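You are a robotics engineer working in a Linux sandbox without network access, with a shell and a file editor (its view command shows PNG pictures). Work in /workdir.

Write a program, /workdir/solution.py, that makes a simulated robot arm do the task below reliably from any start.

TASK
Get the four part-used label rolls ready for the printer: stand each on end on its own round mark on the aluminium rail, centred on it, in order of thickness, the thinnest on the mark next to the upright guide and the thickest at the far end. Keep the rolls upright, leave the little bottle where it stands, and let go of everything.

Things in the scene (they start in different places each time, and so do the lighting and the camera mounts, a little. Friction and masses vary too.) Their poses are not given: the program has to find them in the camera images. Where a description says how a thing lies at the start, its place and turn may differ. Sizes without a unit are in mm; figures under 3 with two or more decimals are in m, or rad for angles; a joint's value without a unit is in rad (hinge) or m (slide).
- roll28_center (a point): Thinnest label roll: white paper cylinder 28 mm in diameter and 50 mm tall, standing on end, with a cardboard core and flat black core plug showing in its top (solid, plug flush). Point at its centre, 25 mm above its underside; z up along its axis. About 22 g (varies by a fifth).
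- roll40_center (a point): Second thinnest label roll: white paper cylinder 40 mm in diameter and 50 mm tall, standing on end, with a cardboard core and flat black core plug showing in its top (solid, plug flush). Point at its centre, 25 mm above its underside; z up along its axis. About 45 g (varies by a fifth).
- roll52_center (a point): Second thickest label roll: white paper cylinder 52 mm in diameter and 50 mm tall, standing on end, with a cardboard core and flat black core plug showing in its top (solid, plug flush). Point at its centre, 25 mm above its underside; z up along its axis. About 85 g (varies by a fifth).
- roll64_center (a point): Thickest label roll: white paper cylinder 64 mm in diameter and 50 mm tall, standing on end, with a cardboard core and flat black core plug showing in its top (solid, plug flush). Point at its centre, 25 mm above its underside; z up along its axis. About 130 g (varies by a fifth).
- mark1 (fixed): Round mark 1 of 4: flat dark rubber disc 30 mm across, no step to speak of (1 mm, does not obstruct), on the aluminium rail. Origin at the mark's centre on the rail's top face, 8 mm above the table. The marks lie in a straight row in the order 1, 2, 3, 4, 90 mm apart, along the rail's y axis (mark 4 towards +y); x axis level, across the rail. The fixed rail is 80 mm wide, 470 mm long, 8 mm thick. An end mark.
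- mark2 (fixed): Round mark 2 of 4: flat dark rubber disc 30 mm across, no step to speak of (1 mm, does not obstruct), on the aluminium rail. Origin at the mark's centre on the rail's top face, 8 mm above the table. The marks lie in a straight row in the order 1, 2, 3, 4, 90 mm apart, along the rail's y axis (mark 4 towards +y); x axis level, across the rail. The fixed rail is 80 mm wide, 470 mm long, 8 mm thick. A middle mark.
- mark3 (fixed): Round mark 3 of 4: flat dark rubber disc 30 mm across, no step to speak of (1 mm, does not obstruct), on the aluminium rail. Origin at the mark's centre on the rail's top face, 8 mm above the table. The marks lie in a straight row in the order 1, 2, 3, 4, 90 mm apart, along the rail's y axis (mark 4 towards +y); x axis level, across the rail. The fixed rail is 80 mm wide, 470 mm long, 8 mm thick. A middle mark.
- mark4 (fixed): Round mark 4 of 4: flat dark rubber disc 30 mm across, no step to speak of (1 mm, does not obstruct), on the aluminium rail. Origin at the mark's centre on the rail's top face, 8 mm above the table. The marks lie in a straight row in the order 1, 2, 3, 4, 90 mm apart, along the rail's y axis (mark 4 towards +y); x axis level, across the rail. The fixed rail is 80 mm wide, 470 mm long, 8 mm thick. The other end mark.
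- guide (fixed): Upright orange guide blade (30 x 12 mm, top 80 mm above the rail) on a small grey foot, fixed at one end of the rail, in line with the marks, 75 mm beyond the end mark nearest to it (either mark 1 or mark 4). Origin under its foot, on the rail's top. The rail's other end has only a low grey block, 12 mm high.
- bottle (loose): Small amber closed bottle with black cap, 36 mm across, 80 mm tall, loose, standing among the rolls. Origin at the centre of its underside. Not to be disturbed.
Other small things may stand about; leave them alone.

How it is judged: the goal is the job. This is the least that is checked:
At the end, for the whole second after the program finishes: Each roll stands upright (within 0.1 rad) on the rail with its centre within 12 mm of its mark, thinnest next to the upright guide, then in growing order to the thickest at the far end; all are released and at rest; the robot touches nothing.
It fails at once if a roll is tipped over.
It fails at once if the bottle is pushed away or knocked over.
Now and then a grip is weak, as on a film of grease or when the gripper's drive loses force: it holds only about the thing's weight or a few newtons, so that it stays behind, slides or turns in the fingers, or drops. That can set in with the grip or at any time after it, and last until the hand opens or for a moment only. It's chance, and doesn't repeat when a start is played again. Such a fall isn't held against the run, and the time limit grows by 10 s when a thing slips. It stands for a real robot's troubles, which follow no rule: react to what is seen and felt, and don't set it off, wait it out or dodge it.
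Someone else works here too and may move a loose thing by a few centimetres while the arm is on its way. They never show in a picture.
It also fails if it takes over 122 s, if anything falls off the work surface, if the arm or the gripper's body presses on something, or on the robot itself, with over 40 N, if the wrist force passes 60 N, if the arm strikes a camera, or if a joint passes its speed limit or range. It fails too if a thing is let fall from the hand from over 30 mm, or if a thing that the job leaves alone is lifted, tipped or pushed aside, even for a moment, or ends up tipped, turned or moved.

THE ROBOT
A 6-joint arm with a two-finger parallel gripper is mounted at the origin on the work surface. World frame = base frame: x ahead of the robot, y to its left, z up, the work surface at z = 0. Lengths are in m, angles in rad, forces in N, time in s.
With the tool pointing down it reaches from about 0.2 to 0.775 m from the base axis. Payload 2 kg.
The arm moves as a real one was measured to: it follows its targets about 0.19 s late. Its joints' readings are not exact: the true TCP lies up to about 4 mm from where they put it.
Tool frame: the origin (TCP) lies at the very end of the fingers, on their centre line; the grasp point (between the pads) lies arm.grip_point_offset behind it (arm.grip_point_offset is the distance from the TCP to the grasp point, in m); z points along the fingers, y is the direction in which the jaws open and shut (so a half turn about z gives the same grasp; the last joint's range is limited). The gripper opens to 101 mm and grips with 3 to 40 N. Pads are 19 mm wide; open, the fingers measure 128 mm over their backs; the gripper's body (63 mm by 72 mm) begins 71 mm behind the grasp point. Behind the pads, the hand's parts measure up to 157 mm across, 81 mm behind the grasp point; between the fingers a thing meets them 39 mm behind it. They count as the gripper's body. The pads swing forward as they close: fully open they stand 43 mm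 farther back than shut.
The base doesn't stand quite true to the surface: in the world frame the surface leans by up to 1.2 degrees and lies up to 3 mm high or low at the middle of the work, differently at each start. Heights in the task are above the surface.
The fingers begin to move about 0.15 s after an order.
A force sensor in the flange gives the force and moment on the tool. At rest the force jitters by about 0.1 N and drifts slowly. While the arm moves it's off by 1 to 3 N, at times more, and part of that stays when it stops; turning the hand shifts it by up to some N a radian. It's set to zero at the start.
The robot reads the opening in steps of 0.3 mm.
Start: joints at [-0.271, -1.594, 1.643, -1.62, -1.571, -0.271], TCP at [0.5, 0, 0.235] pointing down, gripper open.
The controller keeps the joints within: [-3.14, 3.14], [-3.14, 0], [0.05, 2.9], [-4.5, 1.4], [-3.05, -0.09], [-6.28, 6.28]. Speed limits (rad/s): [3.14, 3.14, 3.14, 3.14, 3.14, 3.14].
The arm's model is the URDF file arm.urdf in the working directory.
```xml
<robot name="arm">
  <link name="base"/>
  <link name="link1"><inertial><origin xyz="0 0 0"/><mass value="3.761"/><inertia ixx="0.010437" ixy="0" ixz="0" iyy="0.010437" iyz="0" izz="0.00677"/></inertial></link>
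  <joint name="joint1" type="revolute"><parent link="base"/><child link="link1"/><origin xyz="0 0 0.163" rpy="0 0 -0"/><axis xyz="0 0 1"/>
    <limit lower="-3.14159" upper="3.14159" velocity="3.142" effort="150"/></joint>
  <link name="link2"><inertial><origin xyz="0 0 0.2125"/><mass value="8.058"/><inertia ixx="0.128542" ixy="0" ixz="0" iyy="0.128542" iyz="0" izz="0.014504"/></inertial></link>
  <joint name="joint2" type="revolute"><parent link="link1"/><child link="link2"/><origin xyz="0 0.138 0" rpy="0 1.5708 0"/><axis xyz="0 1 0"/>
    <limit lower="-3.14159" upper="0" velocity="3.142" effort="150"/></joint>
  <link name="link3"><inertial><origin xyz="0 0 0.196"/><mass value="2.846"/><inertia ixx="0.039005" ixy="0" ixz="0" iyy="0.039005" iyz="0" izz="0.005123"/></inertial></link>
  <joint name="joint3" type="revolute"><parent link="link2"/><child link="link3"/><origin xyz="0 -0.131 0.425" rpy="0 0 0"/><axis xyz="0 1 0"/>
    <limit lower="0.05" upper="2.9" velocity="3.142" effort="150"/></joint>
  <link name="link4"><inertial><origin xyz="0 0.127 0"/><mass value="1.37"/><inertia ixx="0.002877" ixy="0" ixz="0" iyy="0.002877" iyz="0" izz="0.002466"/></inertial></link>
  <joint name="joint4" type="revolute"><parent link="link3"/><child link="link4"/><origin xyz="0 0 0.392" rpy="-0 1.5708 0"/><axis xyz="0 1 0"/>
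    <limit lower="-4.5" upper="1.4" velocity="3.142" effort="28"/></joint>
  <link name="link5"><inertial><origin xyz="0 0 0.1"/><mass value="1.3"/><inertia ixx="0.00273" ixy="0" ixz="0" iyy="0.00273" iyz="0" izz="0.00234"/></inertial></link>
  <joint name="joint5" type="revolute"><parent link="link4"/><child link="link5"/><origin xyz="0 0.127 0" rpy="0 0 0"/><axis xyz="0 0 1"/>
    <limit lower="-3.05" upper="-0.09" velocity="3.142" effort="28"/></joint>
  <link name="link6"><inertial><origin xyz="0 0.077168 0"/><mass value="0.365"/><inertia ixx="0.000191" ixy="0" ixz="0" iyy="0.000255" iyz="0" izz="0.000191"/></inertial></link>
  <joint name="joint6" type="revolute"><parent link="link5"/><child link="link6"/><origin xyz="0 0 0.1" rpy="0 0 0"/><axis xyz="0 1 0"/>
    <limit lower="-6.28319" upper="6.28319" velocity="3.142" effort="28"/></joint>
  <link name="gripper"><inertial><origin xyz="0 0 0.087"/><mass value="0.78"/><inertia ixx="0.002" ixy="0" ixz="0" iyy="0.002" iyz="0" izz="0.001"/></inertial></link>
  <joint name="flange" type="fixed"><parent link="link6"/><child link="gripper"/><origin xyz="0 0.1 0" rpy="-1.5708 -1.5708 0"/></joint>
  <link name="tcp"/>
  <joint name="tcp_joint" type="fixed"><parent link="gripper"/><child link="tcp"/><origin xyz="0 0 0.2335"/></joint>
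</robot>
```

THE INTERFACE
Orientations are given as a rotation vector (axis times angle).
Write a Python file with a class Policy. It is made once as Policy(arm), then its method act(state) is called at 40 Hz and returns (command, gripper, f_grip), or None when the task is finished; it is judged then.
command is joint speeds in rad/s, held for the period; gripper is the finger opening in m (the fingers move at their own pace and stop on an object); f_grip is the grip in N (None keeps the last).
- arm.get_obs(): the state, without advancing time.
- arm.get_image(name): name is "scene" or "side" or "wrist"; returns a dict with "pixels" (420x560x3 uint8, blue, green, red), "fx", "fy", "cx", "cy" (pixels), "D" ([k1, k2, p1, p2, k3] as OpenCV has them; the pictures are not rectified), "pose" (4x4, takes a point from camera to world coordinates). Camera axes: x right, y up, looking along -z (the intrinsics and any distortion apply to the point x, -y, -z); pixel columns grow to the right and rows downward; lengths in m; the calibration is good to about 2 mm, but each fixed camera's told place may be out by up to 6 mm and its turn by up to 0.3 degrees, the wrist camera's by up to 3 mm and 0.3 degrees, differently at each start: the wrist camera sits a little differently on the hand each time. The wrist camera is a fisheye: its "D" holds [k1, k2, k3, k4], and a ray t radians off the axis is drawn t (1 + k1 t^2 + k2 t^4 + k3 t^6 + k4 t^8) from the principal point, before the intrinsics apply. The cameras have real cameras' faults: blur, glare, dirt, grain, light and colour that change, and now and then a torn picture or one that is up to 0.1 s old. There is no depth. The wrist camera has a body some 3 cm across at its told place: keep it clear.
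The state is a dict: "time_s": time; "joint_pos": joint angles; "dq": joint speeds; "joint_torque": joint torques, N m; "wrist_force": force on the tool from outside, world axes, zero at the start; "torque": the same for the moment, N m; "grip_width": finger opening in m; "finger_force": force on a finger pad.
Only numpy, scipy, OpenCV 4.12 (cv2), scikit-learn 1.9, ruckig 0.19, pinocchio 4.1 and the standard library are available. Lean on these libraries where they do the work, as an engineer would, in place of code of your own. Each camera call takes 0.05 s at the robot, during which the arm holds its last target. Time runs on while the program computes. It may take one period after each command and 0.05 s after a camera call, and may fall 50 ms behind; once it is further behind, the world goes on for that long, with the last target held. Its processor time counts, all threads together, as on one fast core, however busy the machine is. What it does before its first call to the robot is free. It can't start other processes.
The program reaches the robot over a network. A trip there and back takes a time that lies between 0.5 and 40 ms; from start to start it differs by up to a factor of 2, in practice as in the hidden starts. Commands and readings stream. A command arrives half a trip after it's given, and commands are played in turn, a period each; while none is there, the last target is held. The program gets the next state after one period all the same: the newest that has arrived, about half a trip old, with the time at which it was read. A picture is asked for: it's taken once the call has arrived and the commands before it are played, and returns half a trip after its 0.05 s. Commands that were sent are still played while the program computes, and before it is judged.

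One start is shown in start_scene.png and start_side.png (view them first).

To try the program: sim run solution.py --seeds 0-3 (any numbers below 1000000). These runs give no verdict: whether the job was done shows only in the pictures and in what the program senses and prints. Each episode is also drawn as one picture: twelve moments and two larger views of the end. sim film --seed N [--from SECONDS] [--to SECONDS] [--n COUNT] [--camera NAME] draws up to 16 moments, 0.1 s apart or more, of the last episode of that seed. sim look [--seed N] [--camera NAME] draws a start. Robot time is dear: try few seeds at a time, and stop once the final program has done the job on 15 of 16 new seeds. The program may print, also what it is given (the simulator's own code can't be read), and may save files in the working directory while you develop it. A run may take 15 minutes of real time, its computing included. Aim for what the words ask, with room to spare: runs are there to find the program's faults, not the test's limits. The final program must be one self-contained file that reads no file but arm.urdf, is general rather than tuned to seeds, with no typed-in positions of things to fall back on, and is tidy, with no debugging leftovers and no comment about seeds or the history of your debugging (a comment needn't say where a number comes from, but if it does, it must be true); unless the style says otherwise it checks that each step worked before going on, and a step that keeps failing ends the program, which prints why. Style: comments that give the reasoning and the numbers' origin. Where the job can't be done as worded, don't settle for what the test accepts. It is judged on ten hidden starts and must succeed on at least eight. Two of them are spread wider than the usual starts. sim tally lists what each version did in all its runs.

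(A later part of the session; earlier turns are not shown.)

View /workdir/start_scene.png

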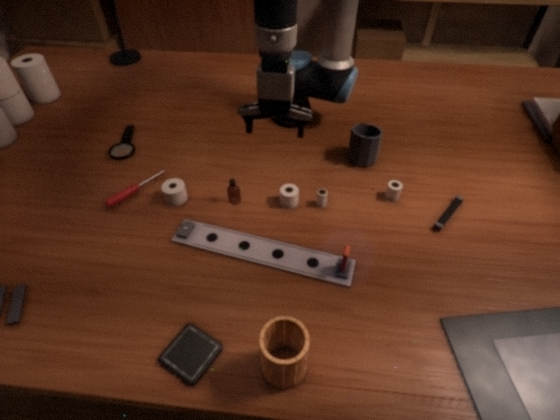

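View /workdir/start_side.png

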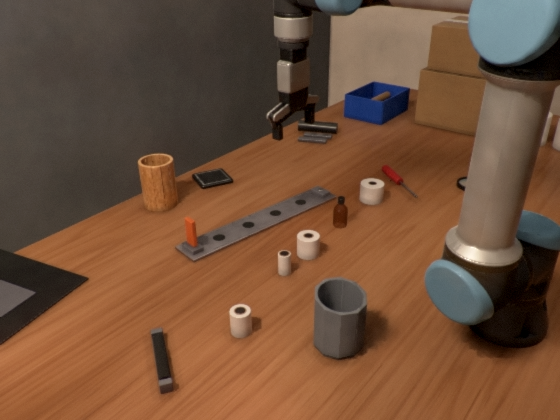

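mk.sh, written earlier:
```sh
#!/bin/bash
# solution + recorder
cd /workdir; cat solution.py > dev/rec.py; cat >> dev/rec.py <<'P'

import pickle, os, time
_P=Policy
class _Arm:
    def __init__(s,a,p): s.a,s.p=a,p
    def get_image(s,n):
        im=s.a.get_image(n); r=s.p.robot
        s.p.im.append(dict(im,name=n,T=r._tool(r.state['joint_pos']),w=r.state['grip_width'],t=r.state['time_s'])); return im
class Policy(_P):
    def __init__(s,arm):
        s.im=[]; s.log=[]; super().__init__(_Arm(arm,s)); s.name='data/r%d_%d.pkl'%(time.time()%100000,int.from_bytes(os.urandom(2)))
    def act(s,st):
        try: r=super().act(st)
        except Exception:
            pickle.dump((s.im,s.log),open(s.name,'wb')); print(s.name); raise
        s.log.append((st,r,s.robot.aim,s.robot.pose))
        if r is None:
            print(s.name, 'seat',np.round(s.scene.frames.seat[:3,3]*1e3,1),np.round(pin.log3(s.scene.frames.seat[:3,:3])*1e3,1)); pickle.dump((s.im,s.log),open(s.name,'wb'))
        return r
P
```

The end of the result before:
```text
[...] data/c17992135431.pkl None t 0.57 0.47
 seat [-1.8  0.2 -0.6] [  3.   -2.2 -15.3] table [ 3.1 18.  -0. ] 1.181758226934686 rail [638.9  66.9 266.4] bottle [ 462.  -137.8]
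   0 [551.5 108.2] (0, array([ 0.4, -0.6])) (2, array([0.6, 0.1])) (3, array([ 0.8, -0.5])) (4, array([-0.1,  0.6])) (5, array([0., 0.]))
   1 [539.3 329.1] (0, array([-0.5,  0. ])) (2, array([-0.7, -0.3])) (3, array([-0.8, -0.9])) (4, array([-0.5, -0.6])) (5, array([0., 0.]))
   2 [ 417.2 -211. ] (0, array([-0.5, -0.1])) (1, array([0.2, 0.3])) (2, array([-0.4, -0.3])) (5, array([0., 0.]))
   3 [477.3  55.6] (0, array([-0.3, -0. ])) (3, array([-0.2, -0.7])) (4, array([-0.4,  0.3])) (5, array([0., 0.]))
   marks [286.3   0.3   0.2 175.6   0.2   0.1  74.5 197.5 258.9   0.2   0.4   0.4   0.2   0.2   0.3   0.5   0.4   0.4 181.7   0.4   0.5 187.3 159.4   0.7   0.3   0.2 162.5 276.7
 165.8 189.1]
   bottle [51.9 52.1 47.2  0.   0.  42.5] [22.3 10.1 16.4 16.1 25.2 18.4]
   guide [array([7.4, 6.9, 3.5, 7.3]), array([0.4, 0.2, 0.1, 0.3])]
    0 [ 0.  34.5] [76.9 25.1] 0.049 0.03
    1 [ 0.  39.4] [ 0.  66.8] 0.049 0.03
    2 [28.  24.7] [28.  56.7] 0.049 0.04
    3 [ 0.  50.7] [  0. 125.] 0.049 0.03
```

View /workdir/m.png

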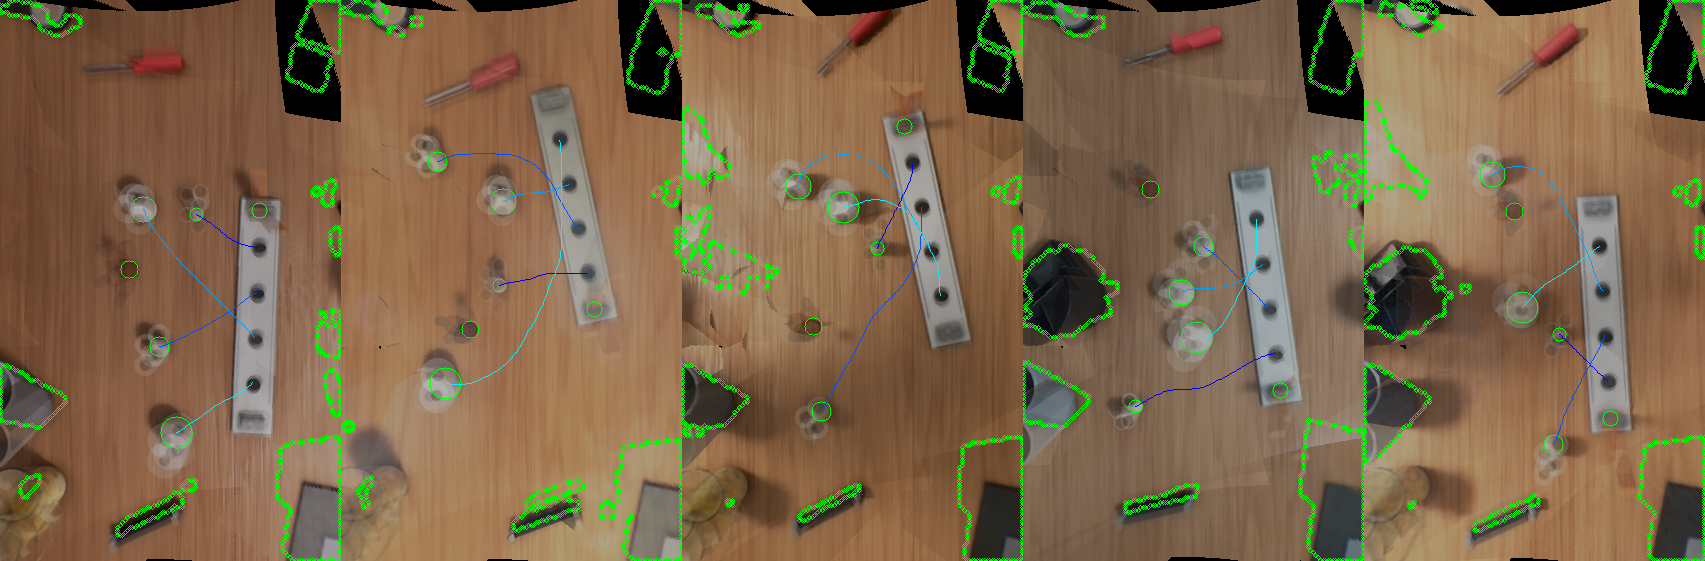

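```bash
cd /workdir; cat > dev/ba.py <<'E'
import sys,pickle,glob,time,cv2,numpy as np
sys.path.insert(0,'.')
import solution as S
from scipy.optimize import least_squares
np.set_printoptions(precision=1,suppress=True,linewidth=170)
R=S.Robot(None,None)
for f in sorted(glob.glob('data/c*'))+['data/first.pk']:
    im,log=pickle.load(open(f,'rb'))
    im=[i for i in im if i['name']=='wrist'][:7]
    sc=S.Scene()
    V=[S.View(i,i['T'],.1007,sc.frames) for i in im]
    si=[]
    for v in V: si+=S.find_rolls(v)+S.find_marks(v)
    sc.build(V,si)
    obs=[]
    for s in si:
        if s.kind<0:
            d=[np.linalg.norm(s.view.hit(s.ray,.009)-sc.mark(k)) for k in range(4)]
            if min(d)<.005: obs.append((s,-1-int(np.argmin(d))))
        elif np.linalg.norm(sc.standing_place(s)-sc.rolls[s.kind])<.006: obs.append((s,s.kind))
    E=np.linalg.inv(im[0]['T'])@im[0]['pose']
    print(f,len(obs))
    for sj in (1e-5,.003,.01):
        def res(p,raw=False):
            sc.frames.set(p[:9]); sc.rail=p[9:12]
            for v,i in zip(V,im): v.told=R._tool(i['q']+p[20:26])@E
            e=np.array([s.view.hit(s.ray,.009)-sc.mark(-1-k) if k<0 else s.view.hit(s.ray,.05)-p[12+2*k:14+2*k] for s,k in obs]).ravel()
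            if raw: return e
            return np.r_[e/.0003,p[:9]/np.r_[[.003]*3,[.0015]*3,.012,.012,.002],p[20:]/sj]
        p=np.r_[np.zeros(9),sc.rail,np.ravel([sc.rolls[k] for k in range(4)]),np.zeros(6)]
        p=least_squares(res,p).x
        print('  ',sj,'rms %.2f'%(res(p,True).std()*1e3),p[:3]*1e3,p[3:6]*1e3,p[6:9]*1e3,p[20:]*1e3)
E
python dev/ba.py
```

```text
data/c17992135324.pkl 34
   1e-05 rms 0.33 [  2.8  -3.4 -15.9] [-1.1 -0.8  1.2] [  6.5 -16.6  -2.5] [-0. -0. -0. -0. -0.  0.]
   0.003 rms 0.26 [ 1.3  0.5 -7.5] [ 0.4 -0.3  0.7] [  8.6 -19.6  -1.4] [-0.  -3.1 -1.1 -2.  -3.7  7.2]
   0.01 rms 0.25 [ 0.9 -1.  -1.7] [ 0.3 -0.3  0.6] [  8.6 -20.5  -1.2] [-0.1 -5.2  0.9 -3.7 -4.  13.5]
data/c17992135326.pkl 35
   1e-05 rms 0.32 [  2.8   1.  -11. ] [-0.9  1.3  1.9] [14.2  2.3 -2.1] [-0. -0. -0. -0. -0.  0.]
   0.003 rms 0.22 [ 0.8  3.8 -4.7] [0.1 2.2 1.1] [14.9  0.3 -0.2] [-0.  -2.3 -4.2  1.6 -3.9  6. ]
   0.01 rms 0.21 [1.  2.4 0.1] [-0.1  2.2  0.6] [15.   0.3  0.6] [ 0.1 -2.4 -7.3  4.9 -4.5 11.5]
data/c17992135330.pkl 33
   1e-05 rms 0.24 [  4.2  -0.4 -17.2] [-0.3 -0.8  0.4] [-3.9 16.  -1.2] [ 0. -0. -0. -0. -0.  0.]
   0.003 rms 0.17 [ 2.1  0.6 -8.7] [ 0.1 -0.3  0.1] [-3.3 14.  -0.4] [ 0.  -1.6 -1.1 -2.  -3.3  8.2]
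   0.01 rms 0.17 [ 1.7 -1.  -2. ] [-0.  -0.2  0.1] [-3.4 13.5 -0.4] [ 0.  -3.   0.3 -3.1 -4.2 15.7]
data/c17992135430.pkl 39
   1e-05 rms 0.29 [  2.8   0.5 -17.6] [0.7 0.3 0.3] [13.4 -6.4 -0.3] [-0. -0. -0. -0. -0.  0.]
   0.003 rms 0.20 [ 1.7  2.2 -8.3] [ 1.6  0.7 -0.1] [14.6 -9.5  0.7] [ 0.  -4.1  0.5 -2.1 -2.9  9.1]
   0.01 rms 0.19 [ 1.2  0.1 -1. ] [ 1.3  0.9 -0.2] [ 14.6 -11.3   1. ] [ 0.2 -7.7  4.  -4.8 -3.1 16.9]
data/c17992135431.pkl 36
   1e-05 rms 0.26 [  2.8  -3.2 -16.3] [-2.2  0.3 -0.7] [ 2.  19.5  1.3] [ 0. -0. -0. -0. -0.  0.]
   0.003 rms 0.17 [ 1.1  0.4 -8. ] [-1.   0.9 -0.9] [ 4.2 18.8  2.1] [ 0.  -1.2 -1.8 -1.4 -4.1  7.1]
   0.01 rms 0.17 [ 1.2 -1.4 -2.4] [-1.3  0.8 -1. ] [ 4.3 19.2  2.1] [ 0.1 -0.9 -2.2 -1.2 -4.7 13.5]
data/first.pk 36
   1e-05 rms 0.26 [ -1.6  -7.3 -13.5] [-0.5  2.1  1.4] [-8.9 22.5 -0.8] [ 0. -0. -0. -0. -0.  0.]
   0.003 rms 0.22 [-0.2 -3.4 -8.3] [0.8 2.1 0.8] [-6.1 18.7  0.1] [-0.  -2.8 -2.   0.6 -3.4  6.7]
   0.01 rms 0.22 [ 0.7 -4.1 -2.7] [0.8 1.9 0.4] [-5.3 17.3  0.7] [-0.  -4.4 -3.   1.8 -4.3 13.3]
```

```bash
cd /workdir; cat > dev/ed.py <<'E'
s=open('/workdir/solution.py').read()
def rep(a,b):
    global s
    assert s.count(a)==1,(s.count(a),a); s=s.replace(a,b)
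def between(a,b,new):
    global s
    i=s.index(a); j=s.index(b,i); s=s[:i]+new+s[j:]
def save(): open('/workdir/solution.py','w').write(s)
E
PYTHONPATH=dev python - <<'E'
from ed import *
between('class Frames:','class View:','''class Frames:
    """The arm's kinematics, with the corrections that the survey finds for them."""

    # How far each correction is expected to go: the camera's turn and shift on the hand, the
    # table's lean and height (about half their stated limits), and the joints' zero errors.
    # The last joint's may be larger, because it does not move the TCP.
    SPREAD = np.r_[[0.003] * 3, [0.0015] * 3, 0.012, 0.012, 0.002, [0.004] * 5, 0.015]

    def __init__(self):
        self.model = pin.buildModelFromUrdf("arm.urdf")
        self.data = self.model.createData()
        self.tcp = self.model.getFrameId("tcp")
        self.correct(0 * self.SPREAD)

    def correct(self, p):
        self.seat = rigid(p[0:3], p[3:6])  # the true camera in the told camera's frame
        # The table leans about the middle of the work, half a metre ahead of the base.
        self.table = rigid([p[6], p[7], 0], [0.5, 0, p[8]]) @ rigid([0, 0, 0], [-0.5, 0, 0])
        self.from_world = np.linalg.inv(self.table)
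        self.joint_zero = p[9:15].copy()

    def told_tool(self, q):
        """The tool in the world frame, taking the joint readings q at their word."""
        pin.framesForwardKinematics(self.model, self.data, np.asarray(q, float))
        return self.data.oMf[self.tcp].homogeneous

    def tool(self, q):
        """The tool in the table frame."""
        return self.from_world @ self.told_tool(q + self.joint_zero)

    def joints(self, pose, q):
        """The joint readings near q that put the hand at a pose."""
        goal = self.table @ rigid([0, 0, pose[3]], pose[:3])
        q = q + self.joint_zero
        for _ in range(10):
            tool = self.told_tool(q)
            error = np.r_[goal[:3, 3] - tool[:3, 3], pin.log3(goal[:3, :3] @ FLIP @ tool[:3, :3].T)]
            if np.abs(error).max() < 1e-5 and q[2] > 0.2:  # the elbow must stay bent
                return q - self.joint_zero
            jacobian = pin.computeFrameJacobian(self.model, self.data, q, self.tcp,
                                                pin.LOCAL_WORLD_ALIGNED)
            q = q + np.linalg.solve(jacobian, error)
        raise Failure(f"the arm cannot reach {np.round(pose, 3)}")


''')
rep("def __init__(self, image, tool, width, frames):","def __init__(self, image, q, width, frames):")
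rep('''        self.told, self.frames = np.array(image["pose"]), frames
        self.open_sight = self._past_hand(tool, width)''','''        self.q, self.frames = np.array(q, float), frames
        self.mount = np.linalg.inv(frames.told_tool(q)) @ image["pose"]
        self.open_sight = self._past_hand(width)''')
rep("self.frames.from_world @ self.told @ self.frames.seat","self.frames.tool(self.q) @ self.mount @ self.frames.seat")
rep("_past_hand(self, tool, width)","_past_hand(self, width)")
rep("np.linalg.inv(tool) @ self.told @ self.frames.seat","self.mount @ self.frames.seat")
rep("        self.frames.set(np.zeros(9))\n","        self.frames.correct(0 * Frames.SPREAD)\n")
between('        """Bundle adjustment','        places = np.array([np.median','''        """Bundle adjustment of the corrections, the rail and the rolls."""
        noise = 0.0004  # of one sighting, on the table: a third of a pixel
''')
rep('''            self.frames.set(p[:9])
            self.rail = p[9:12].copy()''','''            self.rail = p[:3].copy()
            self.frames.correct(p[11:])''')
rep("p[12:].reshape(4, 2)","p[3:11].reshape(4, 2)")
rep("p[:9] / spread]","p[11:] / Frames.SPREAD]")
rep("np.r_[np.zeros(9), self.rail, places.ravel()]","np.r_[self.rail, places.ravel(), 0 * Frames.SPREAD]")
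rep('''        self.frames.set(p[:9])
        self.rail = p[9:12]
''','''        self.rail = p[:3]
        self.frames.correct(p[11:])
''')
rep('''        self.model = pin.buildModelFromUrdf("arm.urdf")
        self.data = self.model.createData()
        self.tcp = self.model.getFrameId("tcp")
        self.state''','''        self.state''')
between("    def _tool(self","    def _pose","")
rep("self.frames.from_world @ self._tool(q)","self.frames.tool(q)")
between("    def _joints(self","    def _step","")
rep('''            yield self._step(self._joints([np.interp(s, arc, column) for column in poses.T]))''','''            pose = [np.interp(s, arc, column) for column in poses.T]
            yield self._step(self.frames.joints(pose, self.target))''')
rep('self._tool(self.state["joint_pos"]),\n','self.state["joint_pos"],\n')
rep("from scipy.spatial.transform import Rotation\n","")
save()
E
sed -i "s/S.View(i,i\['T'\]/S.View(i,i['q']/" dev/off.py dev/dv.py
sed -i "s/T=r._tool(r.state\['joint_pos'\])/q=r.state['joint_pos']/" dev/mk.sh
python dev/off.py | grep -E "pkl|seat"; dev/mk.sh; sim run dev/rec.py --seeds 1-2
```

```text
data/c17992135324.pkl None t 0.65 0.51
 seat [ 0.1 -0.4  0.6] [ 1.4 -1.7 -1.4] table [  8.5 -19.2   0. ] -1.25838398923743 rail [672.9  68.3  92.2] bottle [423.  -22.2]
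data/c17992135326.pkl None t 0.5 0.53
 seat [-0.5  1.9  1. ] [1.1 1.2 0. ] table [14.4  0.4 -0. ] -0.35320818991677394 rail [ 625.7 -148.5  258.2] bottle [418.  97.]
data/c17992135330.pkl None t 0.6 0.46
 seat [-0.2 -0.2  0.1] [ 1.6 -1.5 -1.5] table [-3.2 13.8 -0. ] -0.29244510984935324 rail [ 649.2 -103.4   77.8] bottle [424.   91.1]
data/c17992135430.pkl None t 0.57 0.52
 seat [ 0.9  0.6 -0.1] [ 1.8 -1.  -0.8] table [14.3 -9.1 -0. ] 0.5736872772577599 rail [646.4  10.9 261.9] bottle [ 416.  -183.8]
data/c17992135431.pkl None t 0.61 0.54
 seat [-1.3  0.7 -0.9] [ 1.2 -1.6 -1.8] table [ 4.5 18.9  0. ] 1.9229267097502587 rail [640.3  64.5 266.3] bottle [ 463.  -140.4]
seed 1: ran (25.78 s, 0.82 s of it while the program computed)
  peaks (forces smoothed over 0.04 s; joint_speed as a share of its limit): {'wrist_N': 1.38, 'joint_speed': 0.5}
  printed:
    [ 12.5 s] 28 mm roll: it or a neighbour has moved
    [ 15.2 s] 28 mm roll: it or a neighbour has moved
    [ 17.8 s] 28 mm roll: it or a neighbour has moved
    [ 20.4 s] 28 mm roll: it or a neighbour has moved
    [ 23.1 s] 28 mm roll: it or a neighbour has moved
    [ 24.2 s] stopped: the 28 mm roll is not on its mark after 5 tries
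    data/r14018_46293.pkl seat [1.5 1.4 0.5] [ 0.8 -2.  -0.8]
seed 2: ran (57.28 s, 0.67 s of it while the program computed)
  peaks (forces smoothed over 0.04 s; joint_speed as a share of its limit): {'wrist_N': 11.6, 'joint_speed': 0.52}; upsets: ['roll28 was moved 19 mm at 11.3 s']
  printed:
    [ 20.7 s] 52 mm roll: stands 0.6 mm off its mark
    [ 31.4 s] 28 mm roll: no landing felt: the grip gives way, or it is down already
    [ 36.4 s] 28 mm roll: stands 0.2 mm off its mark
    [ 52.2 s] 40 mm roll: stands 0.8 mm off its mark
    [ 54.1 s] 64 mm roll: no room for the hand, or its mark is not free
    [ 54.5 s] 64 mm roll: no room for the hand, or its mark is not free
    [ 54.8 s] 64 mm roll: no room for the hand, or its mark is not free
    [ 55.3 s] 64 mm roll: no room for the hand, or its mark is not free
    [ 55.7 s] 64 mm roll: no room for the hand, or its mark is not free
    [ 55.7 s] stopped: the 64 mm roll is not on its mark after 5 tries
    data/r14018_35942.pkl seat [-0.3  1.7  1. ] [1.3 1.1 0. ]
seed 1 drawn, picture: /workdir/pics/film_9_1.png
seed 2 drawn, picture: /workdir/pics/film_9_2.png
2 run
```

```bash
cd /workdir; cat > dev/show.py <<'E'
import sys,pickle,cv2,numpy as np
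sys.path.insert(0,'.')
import solution as S
np.set_printoptions(precision=2,suppress=True,linewidth=170)
im,log=pickle.load(open(sys.argv[1],'rb'))
sc=S.Scene(); V=[S.View(i,i['q'],i['w'],sc.frames) for i in im]
sc.build(V[:6],sum([S.find_rolls(v)+S.find_marks(v) for v in V[:6]],[]))
t0,t1=float(sys.argv[2]),float(sys.argv[3]); out=[]
for i,v in zip(im,V):
    if not t0<=i['t']<=t1: continue
    I=i['pixels'].copy(); cv2.drawContours(I,cv2.findContours(v.open_sight,cv2.RETR_LIST,cv2.CHAIN_APPROX_NONE)[0],-1,(0,160,0))
    cv2.putText(I,'%.1f'%i['t'],(5,20),0,.7,(0,255,255),2); print('t',i['t'],'w',i['w'],'tcp',sc.frames.tool(i['q'])[:3,3]*1e3)
    for xy in S.find_discs(v,.054,S.CORE_RADIUS):
        c,r=S.roll_evidence(v,xy,.054); print('    ',xy*1e3,'%.2f'%c,r)
        u=v._project(np.r_[xy,.054],v.pose)[0].astype(int); cv2.putText(I,str(r.argmax()),tuple(u),0,.6,(255,0,0),2)
    print('     bottle',[(round(float(s),2),(xy*1e3).round().tolist()) for s,xy in S.find_bottles(v,S.Grid.around(sc.bottle,.09,.002)) if s>.15])
    out.append(I)
out=out[:16]
while len(out)%4: out.append(0*out[0])
cv2.imwrite(sys.argv[4] if len(sys.argv)>4 else 'm.png',np.vstack([np.hstack(out[k:k+4]) for k in range(0,len(out),4)]))
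E
python dev/show.py data/r14018_46293.pkl 10 15.3 m2.png; python dev/show.py data/r14018_35942.pkl 24 54.2
```

View /workdir/m.png

View /workdir/m2.png

```text
t 11.275 w 0.048138 tcp [479.78 292.55 125.03]
     [489.75 101.55] -0.09 [-0.13  0.84 -0.03 -0.  ]
     [432.14 138.5 ] -0.04 [ 0.01 -0.03 -0.25 -0.25]
     [580.08 220.63] -0.07 [-0.35 -0.41 -0.47 -0.5 ]
     [481.04 291.63] 0.19 [ 0.66  0.01  0.   -0.02]
     [522.69 401.56] -0.02 [-0.03 -0.11 -0.18 -0.12]
     bottle [(0.61, [431.0, 143.0])]
t 12.5 w 0.048138 tcp [479.64 292.24  55.06]
     [579.45 222.39] -0.08 [-0.08 -0.25 -0.41 -0.43]
     bottle []
t 13.675 w 0.048138 tcp [479.68 292.26 124.87]
     [489.89 101.39] -0.08 [-0.12  0.83 -0.02 -0.01]
     [416.25 130.82] -0.14 [ 0.03  0.   -0.02  0.  ]
     [580.09 220.55] -0.07 [-0.37 -0.44 -0.48 -0.51]
     [522.18 276.09] -0.02 [-0.06 -0.3  -0.38 -0.41]
     [481.12 291.57] 0.19 [ 0.64  0.02 -0.   -0.02]
     bottle [(0.61, [431.0, 143.0])]
t 13.925 w 0.048138 tcp [479.7  292.22 125.  ]
     [359.88  97.86] -0.01 [ 0.   -0.03 -0.07 -0.07]
     [490.08 101.23] -0.10 [-0.13  0.84 -0.02 -0.02]
     [580.11 220.47] -0.07 [-0.34 -0.41 -0.46 -0.48]
     [481.11 291.58] 0.19 [ 0.64  0.02  0.   -0.02]
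     [487.15 400.98] -0.01 [-0.06 -0.25 -0.54 -0.56]
     bottle [(0.62, [431.0, 143.0])]
t 15.15 w 0.048138 tcp [479.71 292.19  55.06]
     [579.02 222.6 ] -0.07 [-0.08 -0.22 -0.37 -0.4 ]
     bottle []
t 25.1333 w 0.048138 tcp [493.65   0.19  12.48]
     [603.41 -54.38] -0.12 [-0.02 -0.01 -0.02 -0.  ]
     [494.15   1.81] 0.24 [ 0.61 -0.01  0.06  0.04]
     [617.42  11.4 ] -0.10 [-0.   -0.   -0.01 -0.01]
     [415.54 144.86] -0.03 [-0.03 -0.05 -0.04 -0.04]
     bottle [(0.49, [417.0, 97.0])]
t 25.7333 w 0.02712 tcp [493.76   0.16  12.49]
     [603.43 -54.37] -0.12 [-0.01 -0.   -0.02 -0.  ]
     [493.7    1.97] 0.32 [ 0.67 -0.02  0.01  0.  ]
     [617.56  11.4 ] -0.11 [-0.   -0.   -0.01 -0.  ]
     bottle [(0.49, [416.0, 97.0])]
t 26.5083 w 0.02712 tcp [493.67   0.19  24.21]
     [605.31 -57.49] -0.13 [-0.02 -0.02  0.    0.01]
     [491.98  -6.13] 0.17 [ 0.7  -0.02 -0.01 -0.  ]
     [619.66   9.63] -0.13 [-0. -0.  0.  0.]
     [636.64  60.7 ] -0.17 [-0.06 -0.17 -0.24 -0.26]
     bottle [(0.49, [418.0, 97.0])]
t 29.1333 w 0.02712 tcp [653.76 -15.55  61.33]
     [657.04   2.48] -0.16 [0.   0.   0.01 0.15]
     [667.68   3.6 ] -0.01 [-0.   -0.01  0.01 -0.  ]
     bottle []
t 33.1333 w 0.048138 tcp [653.94 -15.56 124.9 ]
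     [640.6  -76.33] -0.08 [-0.41 -0.44 -0.41 -0.39]
     [653.57 -17.22] 0.17 [ 0.14 -0.09 -0.06 -0.07]
     [663.12  14.6 ] -0.01 [-0.11 -0.19 -0.18 -0.05]
     bottle []
t 34.8333 w 0.048138 tcp [623.18 -15.64 179.98]
     [ 613.25 -244.13] -0.07 [-0.29 -0.31 -0.26 -0.22]
     [ 613.63 -195.51] 0.00 [-0.02 -0.02  0.2  -0.01]
     [652.11 -16.41] 0.13 [ 0.03 -0.04 -0.03 -0.06]
     [374.31 202.16] 0.01 [0.   0.   0.13 0.54]
     bottle []
t 36.4083 w 0.048138 tcp [636.32 -41.21 180.  ]
     [ 615.16 -195.53] 0.07 [-0.04 -0.03  0.02  0.  ]
     [655.02 -42.08] -0.01 [-0.06 -0.18 -0.22 -0.07]
     [653.03 -17.63] 0.12 [ 0.22 -0.02 -0.02 -0.02]
     bottle [(0.53, [418.0, 97.0])]
t 38.1083 w 0.060003 tcp [ 352.57 -238.53  125.02]
     [ 565.95 -260.77] -0.11 [-0.08 -0.08 -0.08 -0.08]
     [ 353.15 -237.13] 0.22 [-0.03  0.68 -0.03 -0.05]
     bottle []
t 39.3583 w 0.060003 tcp [ 352.52 -238.52   51.13]
     [ 353.28 -236.44] 0.04 [-0.    0.28  0.03  0.05]
     bottle []
t 40.6583 w 0.060003 tcp [ 352.39 -238.42   10.11]
     [ 353.47 -235.71] 0.08 [0.   0.32 0.07 0.09]
     bottle []
t 41.2667 w 0.039324 tcp [ 352.47 -238.54   10.16]
     [ 353.38 -235.67] 0.07 [0.02 0.3  0.07 0.08]
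     bottle []
t 42.0667 w 0.039324 tcp [ 352.39 -238.44   21.86]
     [ 349.98 -243.18] 0.01 [-0.05  0.37  0.06  0.07]
     bottle []
t 45.5917 w 0.039324 tcp [ 634.81 -104.81   58.94]
     [652.6  -16.46] 0.26 [ 0.08 -0.06 -0.06 -0.08]
     bottle []
t 48.9917 w 0.060003 tcp [ 635.04 -104.88  124.87]
     [ 615.65 -196.45] 0.14 [-0.08 -0.07  0.41  0.2 ]
     [ 634.28 -107.  ] 0.01 [-0.02  0.1  -0.01  0.05]
     [652.87 -16.47] 0.16 [ 0.08 -0.03 -0.02  0.02]
     bottle []
t 50.6417 w 0.060003 tcp [605.   -99.55 179.97]
     [ 610.92 -256.66] -0.07 [-0.56 -0.58 -0.55 -0.5 ]
     [ 614.23 -193.53] 0.13 [-0.06 -0.05  0.11 -0.02]
     [ 633.94 -104.9 ] 0.19 [-0.07  0.09 -0.02 -0.03]
     [652.38 -14.77] 0.08 [-0.04 -0.02  0.01 -0.02]
     [374.43 200.39] -0.03 [0.   0.01 0.11 0.5 ]
     bottle []
t 52.2167 w 0.060003 tcp [ 614.49 -126.69  180.  ]
     [ 615.99 -194.34] 0.15 [-0.21 -0.22  0.2  -0.01]
     [ 631.87 -148.58] -0.00 [-0.02 -0.05 -0.08 -0.06]
     [ 634.74 -106.13] 0.18 [-0.07  0.27 -0.04  0.02]
     [653.22 -16.01] 0.09 [ 0.01 -0.02 -0.02 -0.  ]
     bottle [(0.24, [420.0, 95.0])]
t 54.0667 w 0.084072 tcp [370.14 204.3  125.01]
     [369.82 206.46] 0.03 [-0.   -0.    0.    0.34]
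     [249.14 380.04] -0.06 [-0.13 -0.21 -0.22 -0.28]
     bottle [(0.25, [417.0, 99.0])]
```

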